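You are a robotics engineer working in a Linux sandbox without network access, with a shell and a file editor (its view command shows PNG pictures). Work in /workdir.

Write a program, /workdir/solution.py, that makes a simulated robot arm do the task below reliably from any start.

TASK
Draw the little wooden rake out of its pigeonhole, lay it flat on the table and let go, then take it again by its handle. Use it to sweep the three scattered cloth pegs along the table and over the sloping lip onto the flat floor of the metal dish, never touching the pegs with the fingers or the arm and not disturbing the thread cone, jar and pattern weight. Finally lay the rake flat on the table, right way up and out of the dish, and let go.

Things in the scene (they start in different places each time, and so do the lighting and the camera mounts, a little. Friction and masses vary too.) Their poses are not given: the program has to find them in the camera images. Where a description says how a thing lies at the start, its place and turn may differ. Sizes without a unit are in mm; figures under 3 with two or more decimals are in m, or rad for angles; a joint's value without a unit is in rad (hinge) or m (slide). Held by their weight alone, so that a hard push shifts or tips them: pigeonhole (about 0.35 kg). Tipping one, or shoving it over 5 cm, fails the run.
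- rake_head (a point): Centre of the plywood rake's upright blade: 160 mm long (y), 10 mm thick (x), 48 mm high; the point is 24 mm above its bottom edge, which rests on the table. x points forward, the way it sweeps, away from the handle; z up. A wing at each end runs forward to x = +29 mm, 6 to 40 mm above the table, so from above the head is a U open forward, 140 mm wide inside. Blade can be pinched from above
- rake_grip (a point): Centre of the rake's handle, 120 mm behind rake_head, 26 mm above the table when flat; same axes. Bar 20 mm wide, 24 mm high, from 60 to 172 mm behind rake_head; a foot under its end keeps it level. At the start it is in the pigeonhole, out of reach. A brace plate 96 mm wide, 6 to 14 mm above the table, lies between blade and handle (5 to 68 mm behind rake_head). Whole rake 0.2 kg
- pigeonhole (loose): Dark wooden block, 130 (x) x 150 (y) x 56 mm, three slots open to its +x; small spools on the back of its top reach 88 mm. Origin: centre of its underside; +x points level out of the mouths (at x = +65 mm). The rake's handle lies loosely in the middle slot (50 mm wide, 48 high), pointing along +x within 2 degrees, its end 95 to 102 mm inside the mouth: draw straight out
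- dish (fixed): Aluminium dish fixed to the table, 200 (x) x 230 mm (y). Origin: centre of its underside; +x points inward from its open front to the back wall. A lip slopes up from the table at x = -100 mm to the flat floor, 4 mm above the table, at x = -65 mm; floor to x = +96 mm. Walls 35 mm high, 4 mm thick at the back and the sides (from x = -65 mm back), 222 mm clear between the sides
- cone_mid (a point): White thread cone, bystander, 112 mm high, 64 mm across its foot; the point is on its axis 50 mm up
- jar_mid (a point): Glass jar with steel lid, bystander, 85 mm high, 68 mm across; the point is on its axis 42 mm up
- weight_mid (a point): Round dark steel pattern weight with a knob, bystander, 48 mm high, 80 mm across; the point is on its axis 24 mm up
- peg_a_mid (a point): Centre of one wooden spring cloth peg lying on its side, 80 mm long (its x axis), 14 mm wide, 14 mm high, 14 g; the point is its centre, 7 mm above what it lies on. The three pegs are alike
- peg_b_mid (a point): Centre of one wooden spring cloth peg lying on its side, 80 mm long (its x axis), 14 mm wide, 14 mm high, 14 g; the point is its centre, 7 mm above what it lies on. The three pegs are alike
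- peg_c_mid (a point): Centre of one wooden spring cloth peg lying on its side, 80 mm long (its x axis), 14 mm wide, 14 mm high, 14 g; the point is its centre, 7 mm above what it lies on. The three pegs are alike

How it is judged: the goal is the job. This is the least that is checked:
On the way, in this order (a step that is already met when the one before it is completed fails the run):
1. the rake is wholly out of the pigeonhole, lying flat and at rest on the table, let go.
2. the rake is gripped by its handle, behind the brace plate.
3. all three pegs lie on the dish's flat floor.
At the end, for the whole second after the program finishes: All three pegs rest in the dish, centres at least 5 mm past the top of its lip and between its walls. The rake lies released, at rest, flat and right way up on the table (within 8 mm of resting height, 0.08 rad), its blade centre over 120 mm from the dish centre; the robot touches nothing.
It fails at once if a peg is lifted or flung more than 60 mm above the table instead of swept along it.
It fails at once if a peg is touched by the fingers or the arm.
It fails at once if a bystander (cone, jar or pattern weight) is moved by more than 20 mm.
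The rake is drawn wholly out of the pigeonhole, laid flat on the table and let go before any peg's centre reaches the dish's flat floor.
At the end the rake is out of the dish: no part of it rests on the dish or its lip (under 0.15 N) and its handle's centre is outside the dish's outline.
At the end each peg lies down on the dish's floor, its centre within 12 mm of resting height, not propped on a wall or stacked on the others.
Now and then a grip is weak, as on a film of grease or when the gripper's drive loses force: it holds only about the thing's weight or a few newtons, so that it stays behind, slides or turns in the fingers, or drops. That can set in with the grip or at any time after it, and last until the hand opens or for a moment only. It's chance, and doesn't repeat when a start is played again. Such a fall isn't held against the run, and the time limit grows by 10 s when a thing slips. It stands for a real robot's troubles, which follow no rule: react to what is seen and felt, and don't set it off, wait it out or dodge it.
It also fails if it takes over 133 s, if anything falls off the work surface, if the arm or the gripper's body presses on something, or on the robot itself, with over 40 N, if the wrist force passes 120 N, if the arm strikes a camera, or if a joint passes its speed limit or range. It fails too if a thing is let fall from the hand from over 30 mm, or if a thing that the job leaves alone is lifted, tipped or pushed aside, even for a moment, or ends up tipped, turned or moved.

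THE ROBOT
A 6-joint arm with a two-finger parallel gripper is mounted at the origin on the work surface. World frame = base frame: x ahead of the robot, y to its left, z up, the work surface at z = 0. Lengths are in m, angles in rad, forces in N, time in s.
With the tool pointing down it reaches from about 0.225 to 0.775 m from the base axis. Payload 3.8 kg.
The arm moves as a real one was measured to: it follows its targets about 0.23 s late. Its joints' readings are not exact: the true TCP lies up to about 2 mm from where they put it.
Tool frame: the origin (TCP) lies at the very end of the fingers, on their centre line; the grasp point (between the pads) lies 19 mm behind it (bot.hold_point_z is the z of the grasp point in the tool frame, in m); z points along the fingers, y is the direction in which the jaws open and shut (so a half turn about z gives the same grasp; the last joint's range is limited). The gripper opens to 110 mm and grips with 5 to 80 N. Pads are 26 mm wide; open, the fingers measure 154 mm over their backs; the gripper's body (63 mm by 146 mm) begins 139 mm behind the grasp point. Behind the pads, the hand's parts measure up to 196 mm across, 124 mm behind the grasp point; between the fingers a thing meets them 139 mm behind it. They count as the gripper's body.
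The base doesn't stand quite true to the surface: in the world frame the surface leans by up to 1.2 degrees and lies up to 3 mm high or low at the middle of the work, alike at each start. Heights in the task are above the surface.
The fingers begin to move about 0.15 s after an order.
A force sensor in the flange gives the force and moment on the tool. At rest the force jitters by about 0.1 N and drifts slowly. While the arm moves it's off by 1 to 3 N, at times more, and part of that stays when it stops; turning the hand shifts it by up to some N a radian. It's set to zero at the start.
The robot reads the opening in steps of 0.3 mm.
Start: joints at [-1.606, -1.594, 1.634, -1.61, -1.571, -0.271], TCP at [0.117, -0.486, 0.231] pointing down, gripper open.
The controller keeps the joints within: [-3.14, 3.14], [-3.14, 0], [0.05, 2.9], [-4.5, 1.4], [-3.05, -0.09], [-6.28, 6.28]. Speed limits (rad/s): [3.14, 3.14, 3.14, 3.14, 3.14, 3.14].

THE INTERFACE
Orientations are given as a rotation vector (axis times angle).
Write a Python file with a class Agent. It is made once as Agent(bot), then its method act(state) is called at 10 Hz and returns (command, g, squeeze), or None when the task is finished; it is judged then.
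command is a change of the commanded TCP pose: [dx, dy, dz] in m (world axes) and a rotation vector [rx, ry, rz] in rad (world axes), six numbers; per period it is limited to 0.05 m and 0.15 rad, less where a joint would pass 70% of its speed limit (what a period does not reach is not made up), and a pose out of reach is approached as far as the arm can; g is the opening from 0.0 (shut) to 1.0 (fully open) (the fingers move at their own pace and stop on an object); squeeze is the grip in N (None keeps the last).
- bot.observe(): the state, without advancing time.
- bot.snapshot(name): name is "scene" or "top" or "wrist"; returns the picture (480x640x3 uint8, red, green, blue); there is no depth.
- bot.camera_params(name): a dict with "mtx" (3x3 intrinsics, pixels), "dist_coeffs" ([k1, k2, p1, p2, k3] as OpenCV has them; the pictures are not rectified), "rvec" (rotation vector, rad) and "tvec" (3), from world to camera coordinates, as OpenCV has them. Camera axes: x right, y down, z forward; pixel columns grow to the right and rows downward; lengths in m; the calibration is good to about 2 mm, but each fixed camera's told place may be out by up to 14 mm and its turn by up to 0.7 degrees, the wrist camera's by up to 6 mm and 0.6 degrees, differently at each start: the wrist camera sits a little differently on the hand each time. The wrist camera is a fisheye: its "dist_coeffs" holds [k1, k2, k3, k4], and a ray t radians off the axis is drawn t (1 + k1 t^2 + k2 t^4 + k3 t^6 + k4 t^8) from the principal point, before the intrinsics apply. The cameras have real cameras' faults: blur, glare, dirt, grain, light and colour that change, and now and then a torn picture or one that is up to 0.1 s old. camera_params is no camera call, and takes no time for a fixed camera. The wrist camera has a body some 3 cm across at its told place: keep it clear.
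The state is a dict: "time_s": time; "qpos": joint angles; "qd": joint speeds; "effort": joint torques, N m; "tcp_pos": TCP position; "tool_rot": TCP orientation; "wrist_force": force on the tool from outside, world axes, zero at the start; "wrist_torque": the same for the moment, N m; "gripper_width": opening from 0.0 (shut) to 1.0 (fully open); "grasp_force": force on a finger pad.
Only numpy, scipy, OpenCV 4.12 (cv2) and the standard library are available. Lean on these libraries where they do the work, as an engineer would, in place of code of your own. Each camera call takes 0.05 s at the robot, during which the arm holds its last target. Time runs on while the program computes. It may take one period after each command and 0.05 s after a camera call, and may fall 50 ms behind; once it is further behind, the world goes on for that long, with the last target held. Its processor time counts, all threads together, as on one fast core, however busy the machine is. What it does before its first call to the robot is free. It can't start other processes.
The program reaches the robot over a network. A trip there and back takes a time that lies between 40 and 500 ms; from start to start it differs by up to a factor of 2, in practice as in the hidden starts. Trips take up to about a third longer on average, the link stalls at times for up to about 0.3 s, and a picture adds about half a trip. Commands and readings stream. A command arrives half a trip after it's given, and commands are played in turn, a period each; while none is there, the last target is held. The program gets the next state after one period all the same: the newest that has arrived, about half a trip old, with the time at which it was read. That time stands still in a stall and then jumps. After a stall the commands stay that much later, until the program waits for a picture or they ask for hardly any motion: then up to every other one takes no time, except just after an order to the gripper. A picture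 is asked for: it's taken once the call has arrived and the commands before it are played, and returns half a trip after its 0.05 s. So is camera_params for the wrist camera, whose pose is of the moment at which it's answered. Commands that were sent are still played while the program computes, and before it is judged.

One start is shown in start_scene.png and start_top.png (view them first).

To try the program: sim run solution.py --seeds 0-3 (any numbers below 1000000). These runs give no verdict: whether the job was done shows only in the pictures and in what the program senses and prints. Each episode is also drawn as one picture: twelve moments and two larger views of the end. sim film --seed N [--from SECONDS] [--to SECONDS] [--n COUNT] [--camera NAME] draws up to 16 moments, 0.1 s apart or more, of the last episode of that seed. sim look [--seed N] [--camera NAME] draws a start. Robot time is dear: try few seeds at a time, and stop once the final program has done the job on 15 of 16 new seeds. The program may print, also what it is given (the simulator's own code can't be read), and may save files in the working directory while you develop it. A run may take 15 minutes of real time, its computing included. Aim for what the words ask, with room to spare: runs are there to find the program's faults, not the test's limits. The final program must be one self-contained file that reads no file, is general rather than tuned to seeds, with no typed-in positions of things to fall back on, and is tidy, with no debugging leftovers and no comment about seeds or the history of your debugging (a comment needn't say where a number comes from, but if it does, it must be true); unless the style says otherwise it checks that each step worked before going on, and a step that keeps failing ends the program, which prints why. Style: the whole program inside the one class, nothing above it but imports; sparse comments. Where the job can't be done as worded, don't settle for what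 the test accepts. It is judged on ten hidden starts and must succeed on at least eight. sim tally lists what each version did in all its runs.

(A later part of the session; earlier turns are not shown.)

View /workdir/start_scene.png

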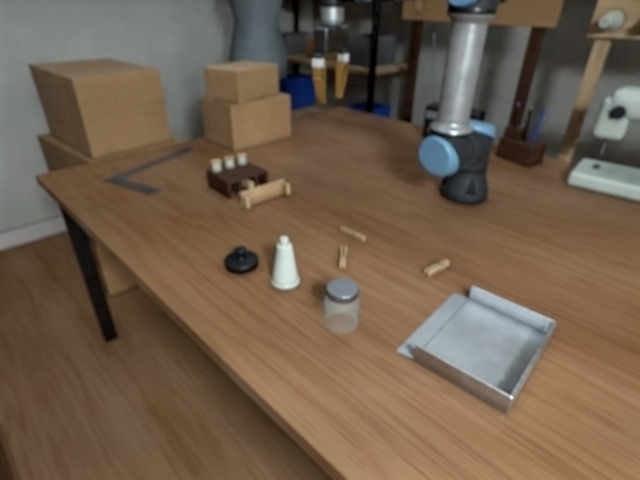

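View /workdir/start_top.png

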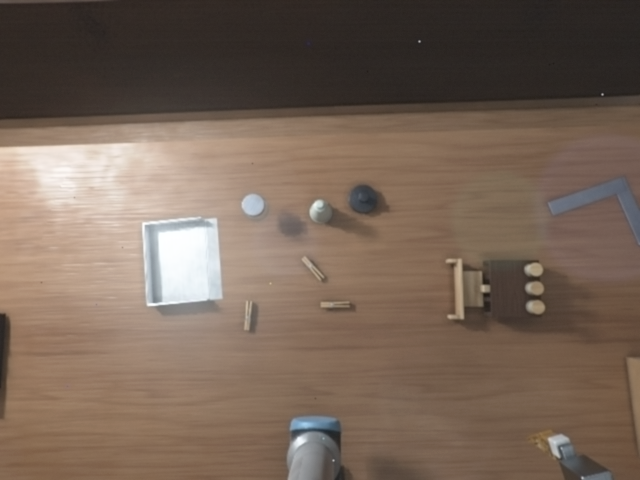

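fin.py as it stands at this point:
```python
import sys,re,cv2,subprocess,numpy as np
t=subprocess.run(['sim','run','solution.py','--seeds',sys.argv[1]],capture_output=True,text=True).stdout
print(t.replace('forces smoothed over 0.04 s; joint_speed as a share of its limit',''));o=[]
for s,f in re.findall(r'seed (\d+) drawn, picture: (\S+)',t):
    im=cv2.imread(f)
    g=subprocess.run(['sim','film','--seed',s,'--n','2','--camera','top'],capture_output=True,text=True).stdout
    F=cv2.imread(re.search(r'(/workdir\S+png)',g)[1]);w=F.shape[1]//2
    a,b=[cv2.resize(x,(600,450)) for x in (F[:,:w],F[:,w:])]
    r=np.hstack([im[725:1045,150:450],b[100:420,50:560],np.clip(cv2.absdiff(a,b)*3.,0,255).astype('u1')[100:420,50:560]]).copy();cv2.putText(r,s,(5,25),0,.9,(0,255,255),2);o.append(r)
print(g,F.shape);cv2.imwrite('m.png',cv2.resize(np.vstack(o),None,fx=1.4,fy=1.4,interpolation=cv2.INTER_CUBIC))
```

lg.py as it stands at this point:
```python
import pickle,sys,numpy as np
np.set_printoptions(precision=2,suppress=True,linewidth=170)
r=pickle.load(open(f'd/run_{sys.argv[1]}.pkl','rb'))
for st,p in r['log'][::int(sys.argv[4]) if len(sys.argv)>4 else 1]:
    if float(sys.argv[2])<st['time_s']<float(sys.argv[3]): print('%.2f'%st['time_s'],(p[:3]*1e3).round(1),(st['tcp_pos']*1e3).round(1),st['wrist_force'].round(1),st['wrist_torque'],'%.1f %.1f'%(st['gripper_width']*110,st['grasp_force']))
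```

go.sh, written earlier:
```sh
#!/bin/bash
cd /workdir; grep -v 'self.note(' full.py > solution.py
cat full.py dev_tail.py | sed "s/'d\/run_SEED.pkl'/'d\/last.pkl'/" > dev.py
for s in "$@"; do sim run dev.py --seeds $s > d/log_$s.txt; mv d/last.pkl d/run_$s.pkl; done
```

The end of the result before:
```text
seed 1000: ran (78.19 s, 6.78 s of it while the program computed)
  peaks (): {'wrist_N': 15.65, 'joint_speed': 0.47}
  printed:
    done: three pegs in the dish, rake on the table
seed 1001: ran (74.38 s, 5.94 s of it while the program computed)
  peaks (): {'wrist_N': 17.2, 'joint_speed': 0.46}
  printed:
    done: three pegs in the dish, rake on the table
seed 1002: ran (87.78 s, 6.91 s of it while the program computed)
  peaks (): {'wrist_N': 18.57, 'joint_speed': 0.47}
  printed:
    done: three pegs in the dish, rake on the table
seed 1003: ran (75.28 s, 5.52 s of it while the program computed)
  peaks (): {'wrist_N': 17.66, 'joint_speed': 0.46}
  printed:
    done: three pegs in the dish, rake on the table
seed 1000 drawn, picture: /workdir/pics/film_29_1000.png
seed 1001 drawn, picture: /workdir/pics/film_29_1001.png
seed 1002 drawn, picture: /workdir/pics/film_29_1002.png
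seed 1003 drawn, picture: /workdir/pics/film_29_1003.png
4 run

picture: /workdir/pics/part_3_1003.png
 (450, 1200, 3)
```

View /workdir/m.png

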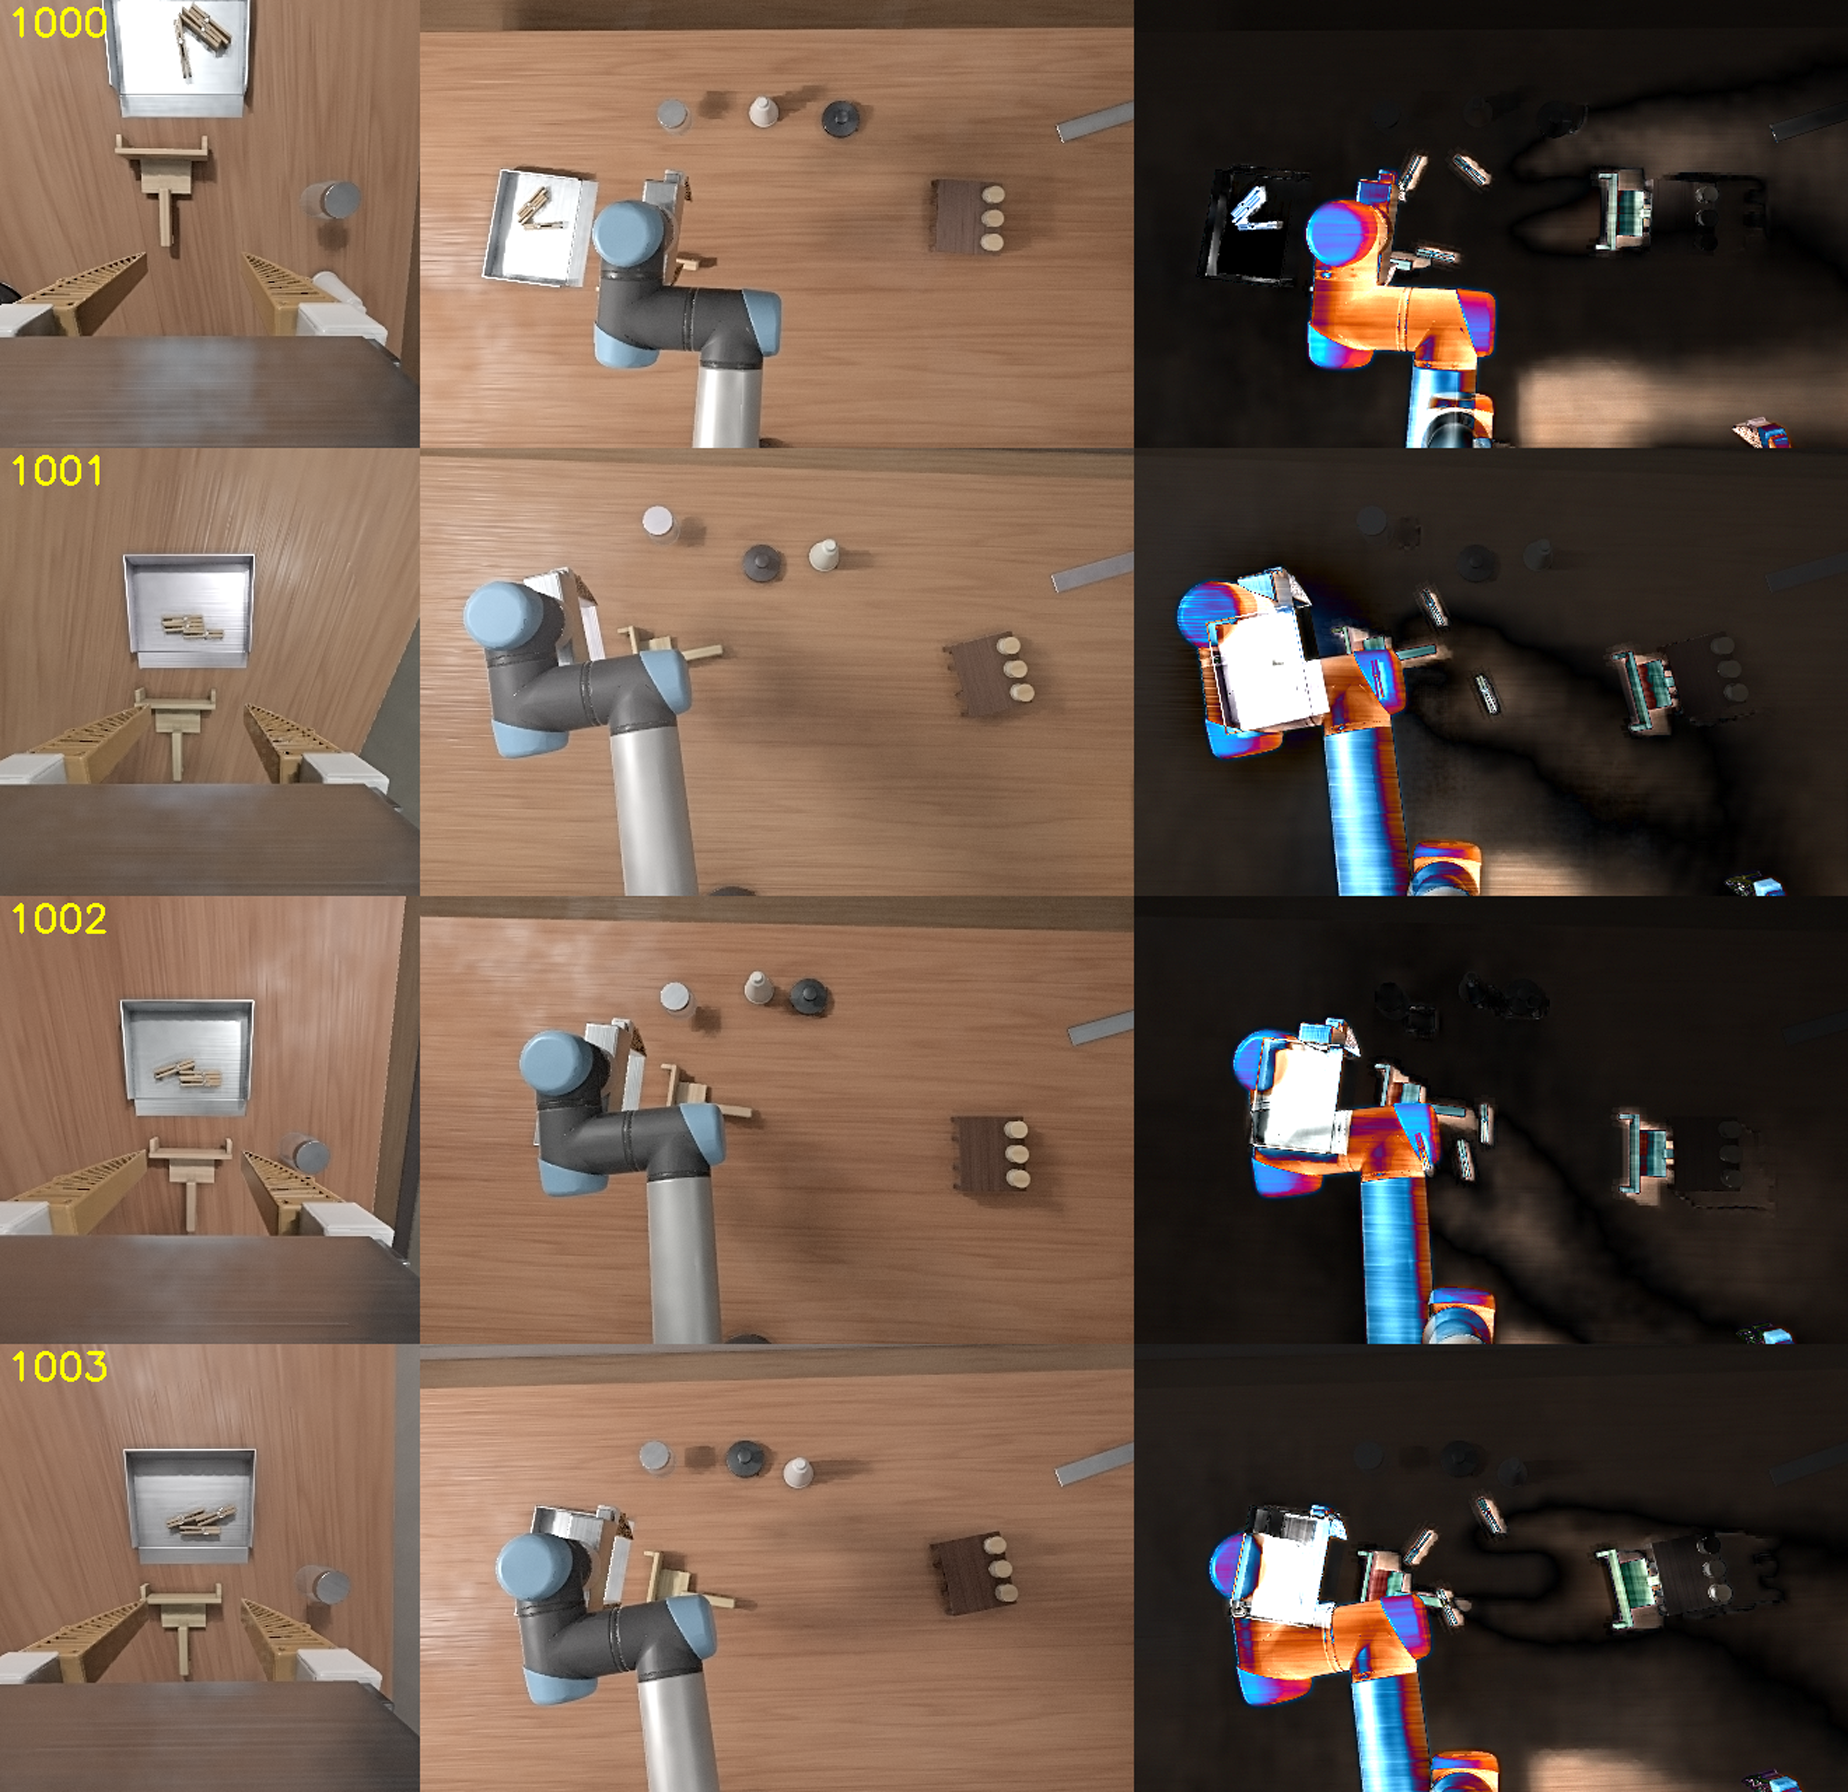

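```bash
cd /workdir; python3 fin.py 1004-1007 | grep -v picture
```

View /workdir/m.png

```text
seed 1004: ran (32.87 s, 2.76 s of it while the program computed)
  peaks (): {'wrist_N': 41.65, 'joint_speed': 0.41}
  printed:
    stopped: the touches do not give a believable table
seed 1005: stopped at 143.01 s: out of time (143.01 s, 19.75 s of it while the program computed)
  peaks (): {'wrist_N': 23.88, 'joint_speed': 0.46}
  printed:
    sweeping: the rake does not sit right in the fingers
seed 1006: ran (90.67 s, 6.83 s of it while the program computed)
  peaks (): {'wrist_N': 21.44, 'joint_speed': 0.47}
  printed:
    done: three pegs in the dish, rake on the table
seed 1007: ran (75.81 s, 5.82 s of it while the program computed)
  peaks (): {'wrist_N': 24.77, 'joint_speed': 0.47}
  printed:
    sweeping: the rake does not sit right in the fingers
    done: three pegs in the dish, rake on the table
4 run

 (450, 1200, 3)
```

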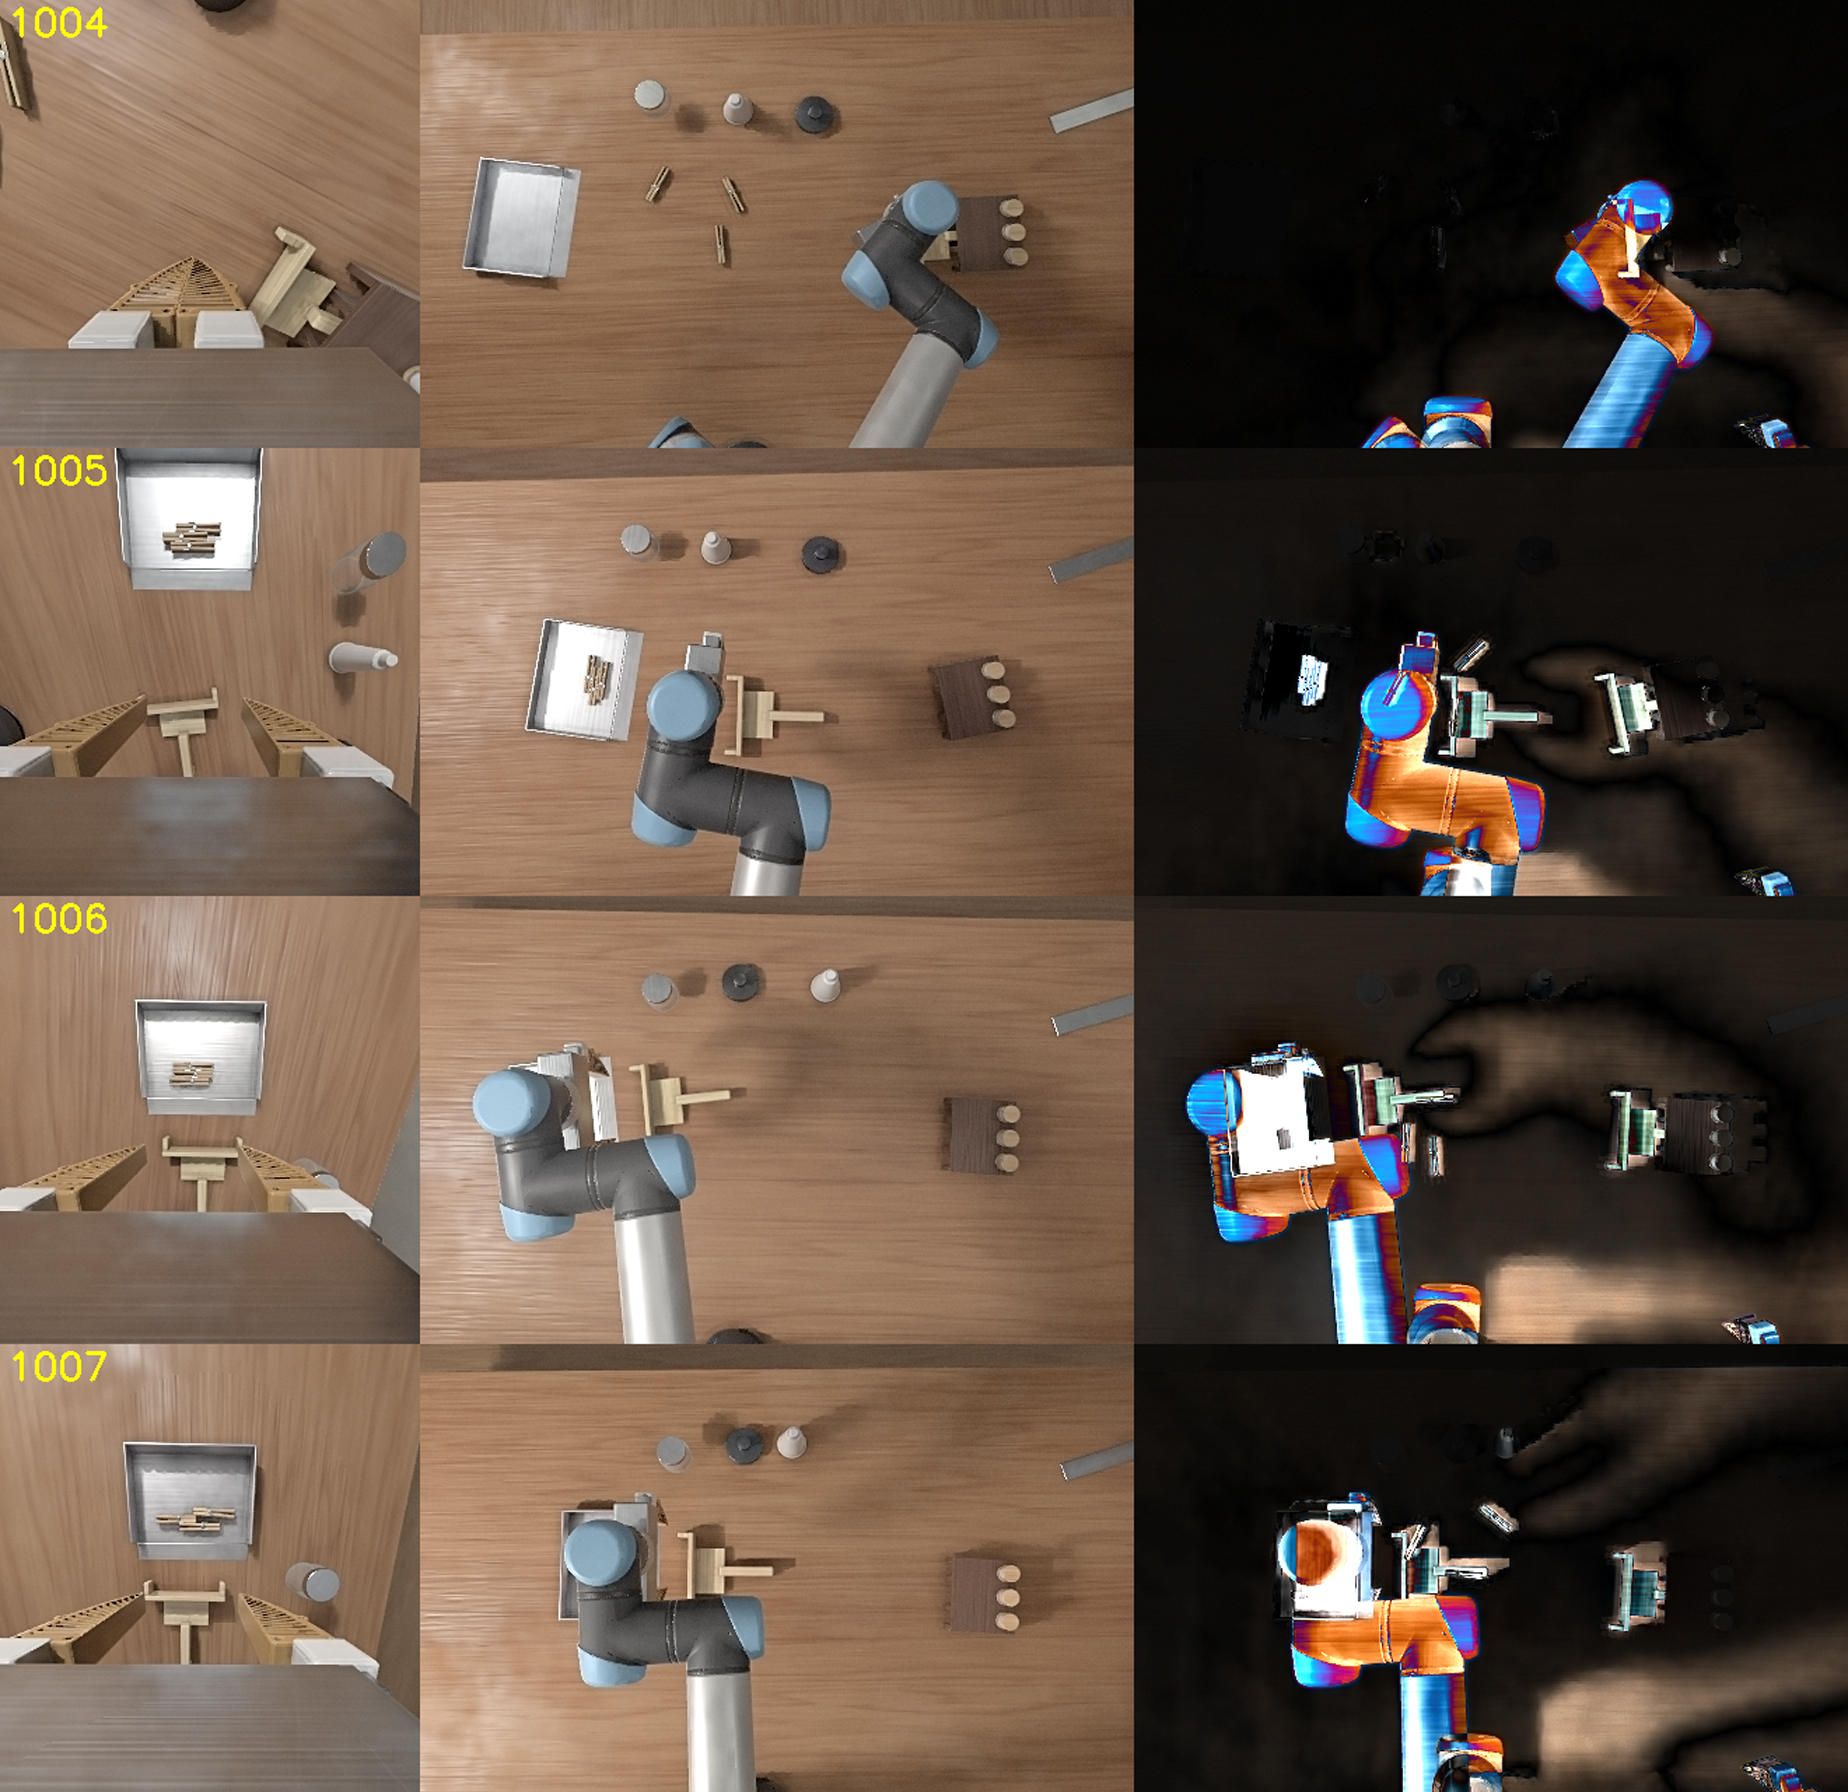

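```bash
cd /workdir; ./go.sh 1004 1005; cat d/log_1004.txt; grep -E 'seed|dishpeg|hold|sweep|done|stop' d/log_1005.txt | head -50; python3 lg.py 1004 14 33 3
python3 -c "
import pickle,cv2,numpy as np
r=pickle.load(open('d/run_1005.pkl','rb'))['views'];r=(r[7:]*3)[:6]
cv2.imwrite('m.png',np.vstack([np.hstack([v['picture'][:380,:,::-1] for v in r[i:i+3]]) for i in (0,3)]))"
```

View /workdir/m.png

```text
seed 1004: ran (32.67 s, 2.55 s of it while the program computed)
  peaks (forces smoothed over 0.04 s; joint_speed as a share of its limit): {'wrist_N': 41.64, 'joint_speed': 0.41}
  printed:
    11.1 rake [0.478, -0.36, 1.5708] 0.1031 [0.4773, -0.3645, 1.6008] 0.5639
    11.1 pig (-0.1379-0.0016j) -0.01 0.4898
    11.1 dish [0.522, 0.464, 3.002] 0.5691 [0.5253, 0.4688, 2.993] 0.3077
    11.1 by [0.747, -0.162, 0.0] 0.8918
    11.1 by [0.783, 0.177, 0.0] 0.55
    11.1 by [0.759, 0.003, 0.0] 0.3186
    11.1 peg (-0.1231+0.2774j) -0.375 0.4701
    11.1 peg (-0.1185+0.4389j) -2.5741 0.4509
    11.1 peg (-0.0134+0.4258j) -2.8882 0.4381
    16.3 touch (0.6335+0.3955j) 11.0 33.3729 [0.0139, 0.0111, 0.0112, 0.0112, 0.0093, 0.009]
    25.2 touch (0.6589+0.2227j) 78.0 9.8608 [-0.0031, -0.0032, -0.0032, -0.0032]
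    30.8 touch (0.4743-0.2646j) 34.0 16.1282 [-0.004, -0.004, -0.004, -0.004, -0.0039, -0.004]
    30.8 table [0.1426, -0.0696] [0.4939, 0.0023, 0.0078] [0.0112, -0.0032, -0.004]
    stopped: the touches do not give a believable table
seed 1004 drawn, picture: /workdir/pics/film_34_1004.png
1 run
seed 1005: stopped at 143.01 s: out of time (143.01 s, 19.77 s of it while the program computed)
    46.2 hold [0.0007, -0.0004, 0.0] 0.7214 0.0177 44.9747
    53.3 hold [0.0007, -0.0004, 0.0] 0.5989 0.0177 44.9748
    53.3 dishpeg (-0.0244+0.0097j) 1.5229 0.8472 0.6589
    62.5 dishpeg (-0.0212+0.0087j) 1.6276 0.9048 0.6781
    65.1 dishpeg (-0.0212+0.0087j) 1.6276 1.1102 0.8098
    65.1 dishpeg (-0.0082-0.015j) 1.5229 0.7653 0.5607
    68.1 dishpeg (-0.0212+0.0087j) 1.6276 1.0948 0.8011
    68.1 dishpeg (-0.0082-0.015j) 1.5229 0.7518 0.5522
    71.2 dishpeg (-0.0212+0.0087j) 1.6276 1.0948 0.8011
    71.2 dishpeg (-0.0082-0.015j) 1.5229 0.7518 0.5522
    79.2 hold [0.0011, 0.0, -0.0079] 0.5575 0.0171 44.9998
    80.2 hold [0.0011, 0.0, -0.0079] 0.5623 0.0171 44.9998
    sweeping: the rake does not sit right in the fingers
    88.6 dishpeg (-0.0212+0.0087j) 1.6276 1.0538 0.7777
    88.6 dishpeg (-0.1722+0.1239j) -1.4093 -0.0 0.5
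    90.9 dishpeg (-0.0212+0.0087j) 1.6276 1.1513 0.8408
    90.9 dishpeg (-0.0082-0.015j) 1.5229 0.7968 0.5872
    93.9 dishpeg (-0.0212+0.0087j) 1.6276 1.1374 0.8335
    93.9 dishpeg (-0.0082-0.015j) 1.5229 0.7854 0.5809
    96.9 dishpeg (-0.0212+0.0087j) 1.6276 1.1374 0.8335
    96.9 dishpeg (-0.0082-0.015j) 1.5229 0.7854 0.5809
    103.4 hold [0.0008, -0.0004, 0.0] 0.6672 0.0171 44.9976
    110.6 hold [0.0007, -0.0004, 0.0] 0.6349 0.0171 44.9976
    110.6 dishpeg (-0.0343-0.0041j) 1.5229 1.1968 0.871
    110.6 dishpeg (-0.0212+0.0087j) 1.5229 0.8206 0.6286
    118.0 dishpeg (-0.0328-0.0038j) 1.5229 1.1288 0.8593
    118.0 dishpeg (-0.0182+0.0092j) 1.6276 0.8783 0.6616
    120.3 dishpeg (-0.0328-0.0038j) 1.5229 1.2232 0.9164
    120.3 dishpeg (-0.0182+0.0092j) 1.6276 1.0257 0.7718
    120.3 dishpeg (-0.0052-0.0145j) 1.5229 0.725 0.5387
    123.2 dishpeg (-0.0328-0.0038j) 1.5229 1.2126 0.911
    123.2 dishpeg (-0.0182+0.0092j) 1.6276 1.0113 0.7631
    123.2 dishpeg (-0.0052-0.0145j) 1.5229 0.7115 0.529
    126.3 dishpeg (-0.0328-0.0038j) 1.5229 1.2126 0.911
    126.3 dishpeg (-0.0182+0.0092j) 1.6276 1.0113 0.7631
    126.3 dishpeg (-0.0052-0.0145j) 1.5229 0.7115 0.529
    138.1 dishpeg (-0.0326-0.0053j) 1.5229 1.1138 0.8616
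    138.1 dishpeg (-0.0182+0.0092j) 1.6276 0.8774 0.667
    140.4 dishpeg (-0.0328-0.0038j) 1.5229 1.2225 0.9133
    140.4 dishpeg (-0.0182+0.0092j) 1.6276 1.0244 0.7748
    140.4 dishpeg (-0.1722+0.1239j) -1.4093 -0.0 0.5169
seed 1005 drawn, picture: /workdir/pics/film_35_1005.png
14.22 [624.3 389.6 143.9] [474.1 292.4 209. ] [-4.3  1.2 -0.1] [-0.14  0.16 -0.05] 81.1 0.0
14.53 [633.5 395.5  57.9] [523.2 323.2 191.4] [-3.2  0.5  0.9] [-0.11  0.1  -0.05] 0.8 0.0
14.82 [633.5 395.5  34. ] [602.2 373.8 155.9] [-1.6  1.2  2.9] [ 0.09 -0.22 -0.06] 0.5 0.0
15.12 [633.5 395.5   7. ] [630.4 393.   81.9] [-1.8  1.7 -0.7] [-0.02 -0.05 -0.05] 0.5 0.0
15.43 [633.5 395.5   6.1] [633.  395.   43.7] [-2.1  1.6  1.4] [-0.04  0.02 -0.04] 0.5 0.0
15.72 [633.5 395.5  11.6] [633.1 395.6  17.9] [-15.6   1.1  13.6] [-0.18  3.89  0.04] 0.5 8.5
16.02 [633.5 395.5  30. ] [632.4 396.4  13.9] [-28.1  -2.7  33.6] [-1.4   7.67  0.04] 0.5 23.6
16.32 [634.6 388.1  40. ] [631.4 396.4  14.7] [-12.9   5.5  -1.1] [0.77 3.27 0.07] 0.5 5.1
16.62 [647.1 303.1  40. ] [633.2 395.2  31.1] [-1.9  1.3 -1.3] [-0.03  0.02 -0.05] 0.5 0.0
16.93 [658.3 226.9  40. ] [634.1 388.1  43. ] [-2.   4.4  0. ] [ 0.14  0.06 -0.05] 0.5 0.0
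17.23 [658.9 222.7  20. ] [645.  322.1  44.3] [-2.6  3.7 -0.9] [ 0.02  0.01 -0.05] 0.5 0.0
17.52 [658.9 222.7  15.6] [656.2 243.4  43.8] [-1.4  1.4 -0.7] [-0.26 -0.01 -0.05] 0.5 0.0
17.82 [658.9 222.7  14.7] [658.4 224.4  30.9] [-1.7  3.4 -0.7] [-0.09  0.01 -0.04] 0.5 0.0
18.12 [658.9 222.7  13.8] [658.6 222.7  20.3] [-3.   2.5  0.4] [-0.06  0.01 -0.06] 0.5 0.0
18.43 [658.9 222.7  12.9] [658.7 222.6  18.5] [-3.3  2.6 -0.3] [-0.04  0.01 -0.06] 0.5 0.0
18.73 [658.9 222.7  12. ] [658.7 222.5  17.5] [-2.6  2.4 -0.2] [-0.05  0.01 -0.06] 0.5 0.0
19.02 [658.9 222.7  11.1] [658.7 222.5  16.6] [-3.   2.6 -0.1] [-0.05  0.01 -0.06] 0.5 0.0
19.32 [658.9 222.7  10.2] [658.7 222.6  15.7] [-2.6  1.6  0.3] [-0.04  0.02 -0.05] 0.5 0.0
19.62 [658.9 222.7   9.3] [658.7 222.6  14.8] [-2.5  2.1  0.5] [-0.05  0.02 -0.04] 0.5 0.0
19.93 [658.9 222.7   8.4] [658.7 222.6  13.9] [-2.5  2.4  0.2] [-0.05  0.02 -0.05] 0.5 0.0
20.22 [658.9 222.7   7.5] [658.8 222.6  13. ] [-2.9  2.3 -0.4] [-0.04  0.01 -0.05] 0.5 0.0
20.52 [658.9 222.7   6.6] [658.8 222.6  12.1] [-2.5  2.   0. ] [-0.05  0.01 -0.04] 0.5 0.0
20.82 [658.9 222.7   5.7] [658.8 222.6  11.2] [-2.7  1.7  0.2] [-0.03  0.01 -0.04] 0.5 0.0
21.12 [658.9 222.7   4.8] [658.8 222.6  10.3] [-2.9  1.6 -0. ] [-0.04  0.02 -0.05] 0.5 0.0
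21.42 [658.9 222.7   3.9] [658.8 222.6   9.4] [-3.   2.   0.4] [-0.06  0.01 -0.05] 0.5 0.0
21.73 [658.9 222.7   3. ] [658.8 222.6   8.5] [-3.2  1.8  0.3] [-0.04  0.01 -0.05] 0.5 0.0
22.02 [658.9 222.7   2.1] [658.8 222.7   7.6] [-3.3  2.   0.2] [-0.04  0.01 -0.04] 0.5 0.0
22.32 [658.9 222.7   1.2] [658.8 222.6   6.7] [-2.7  2.   0.3] [-0.04  0.01 -0.03] 0.5 0.0
22.62 [658.9 222.7   0.3] [658.8 222.7   5.8] [-2.8  2.   0.1] [-0.05  0.01 -0.04] 0.5 0.0
22.93 [658.9 222.7  -0.6] [658.8 222.6   4.9] [-2.7  2.1  0.2] [-0.04  0.01 -0.04] 0.5 0.0
23.23 [658.9 222.7  -1.5] [658.8 222.7   4. ] [-2.4  2.3  0.2] [-0.05  0.01 -0.04] 0.5 0.0
23.52 [658.9 222.7  -2.4] [658.8 222.7   3.1] [-2.7  1.7 -0.5] [-0.03  0.01 -0.04] 0.5 0.0
23.82 [658.9 222.7  -3.3] [658.9 222.7   2.2] [-2.4  1.9 -0. ] [-0.04  0.01 -0.04] 0.5 0.0
24.12 [658.9 222.7  -4.2] [658.9 222.7   1.3] [-2.6  1.7 -0.2] [-0.04  0.01 -0.04] 0.5 0.0
24.43 [658.9 222.7  -5.1] [658.9 222.7   0.4] [-2.6  1.7  0.6] [-0.05  0.03 -0.04] 0.5 0.2
24.73 [658.9 222.7  15.3] [659.1 222.7  -0.1] [-4.7  1.5  6. ] [-0.19  0.76 -0.04] 0.5 3.0
25.02 [658.9 222.7  35.7] [659.  222.7   0.4] [-3.8  1.7  0.3] [-0.09  0.26 -0.04] 0.5 0.6
25.32 [650.5 200.5  40. ] [658.8 222.5  14.8] [-1.9  2.3 -0.9] [-0.03  0.01 -0.05] 0.5 0.0
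25.62 [615.5 108.3  40. ] [658.6 222.4  34.4] [-3.2  2.3 -1.2] [-0.01 -0.01 -0.04] 0.5 0.0
25.92 [577.3   7.4  40. ] [652.3 205.5  42.4] [-2.3  3.1 -0.5] [ 0.16 -0.06 -0.03] 0.5 0.0
26.23 [539.1 -93.4  40. ] [624.1 126.5  42.5] [-2.4  2.8 -0.1] [-0.01 -0.01 -0.05] 0.5 0.0
26.52 [ 500.9 -194.3   40. ] [587.2  27.5  41.3] [-1.6  1.7 -1.8] [-0.04  0.01 -0.04] 0.5 0.0
26.82 [ 475.7 -260.9   40. ] [549.1 -73.   39.6] [-1.7  3.2  0.3] [-0.05  0.02 -0.04] 0.5 0.0
27.12 [ 474.3 -264.6   19.4] [ 511.2 -173.1   38.1] [-0.6  2.7 -0.4] [-0.1   0.04 -0.05] 0.5 0.0
27.42 [ 474.3 -264.6    1.5] [ 482.5 -245.    37. ] [-0.6  2.   0.2] [-0.24  0.12 -0.04] 0.5 0.0
27.73 [ 474.3 -264.6    0.6] [ 475.  -263.4   21.5] [-1.5  2.3  0.4] [-0.09  0.03 -0.02] 0.5 0.0
28.02 [ 474.3 -264.6   -0.3] [ 474.2 -264.5    1.3] [-0.4  3.6 -0.2] [-0.05  0.03 -0.04] 0.5 0.0
28.32 [ 474.3 -264.6   -1.2] [ 474.3 -264.5   -2.3] [-0.4  2.5  0.2] [-0.04  0.03 -0.04] 0.5 0.0
28.62 [ 474.3 -264.6   -2.1] [ 474.2 -264.6   -3.4] [-0.4  2.5 -0. ] [-0.05  0.03 -0.04] 0.5 0.0
28.92 [ 474.3 -264.6   -3. ] [ 474.3 -264.6   -4.3] [-0.5  2.8  0.3] [-0.05  0.03 -0.03] 0.5 0.0
29.23 [ 474.3 -264.6   -3.9] [ 474.3 -264.5   -5.2] [-0.8  2.9 -0.2] [-0.05  0.03 -0.04] 0.5 0.0
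29.52 [ 474.3 -264.6   -4.8] [ 474.3 -264.5   -6.1] [-0.2  2.7  0.1] [-0.05  0.03 -0.04] 0.5 0.0
29.82 [ 474.3 -264.6   -5.7] [ 474.3 -264.5   -7. ] [-0.7  2.8 -0.2] [-0.05  0.02 -0.03] 0.5 0.0
30.12 [ 474.3 -264.6    0.7] [ 474.4 -264.6   -7.7] [-2.4  3.5  5.2] [ 0.37  0.46 -0.03] 0.5 2.6
30.43 [ 474.3 -264.6   21.6] [ 474.5 -264.7   -8.2] [-5.3  5.6 13.5] [ 1.1   1.33 -0.  ] 0.5 6.9
30.73 [ 474.3 -264.6   40. ] [ 474.2 -264.5   -4.5] [-0.9  2.2 -1.2] [-0.05  0.02 -0.04] 0.5 0.0
31.02 [ 474.3 -264.6   40. ] [ 474.1 -264.8   13.9] [-0.5  1.9 -0.1] [-0.05  0.02 -0.03] 0.5 0.0
mv: cannot stat 'd/last.pkl': No such file or directory
Traceback (most recent call last):
  File "<string>", line 3, in <module>
    r=pickle.load(open('d/run_1005.pkl','rb'))['views'];r=(r[7:]*3)[:6]
                  ~~~~^^^^^^^^^^^^^^^^^^^^^^^
FileNotFoundError: [Errno 2] No such file or directory: 'd/run_1005.pkl'
```

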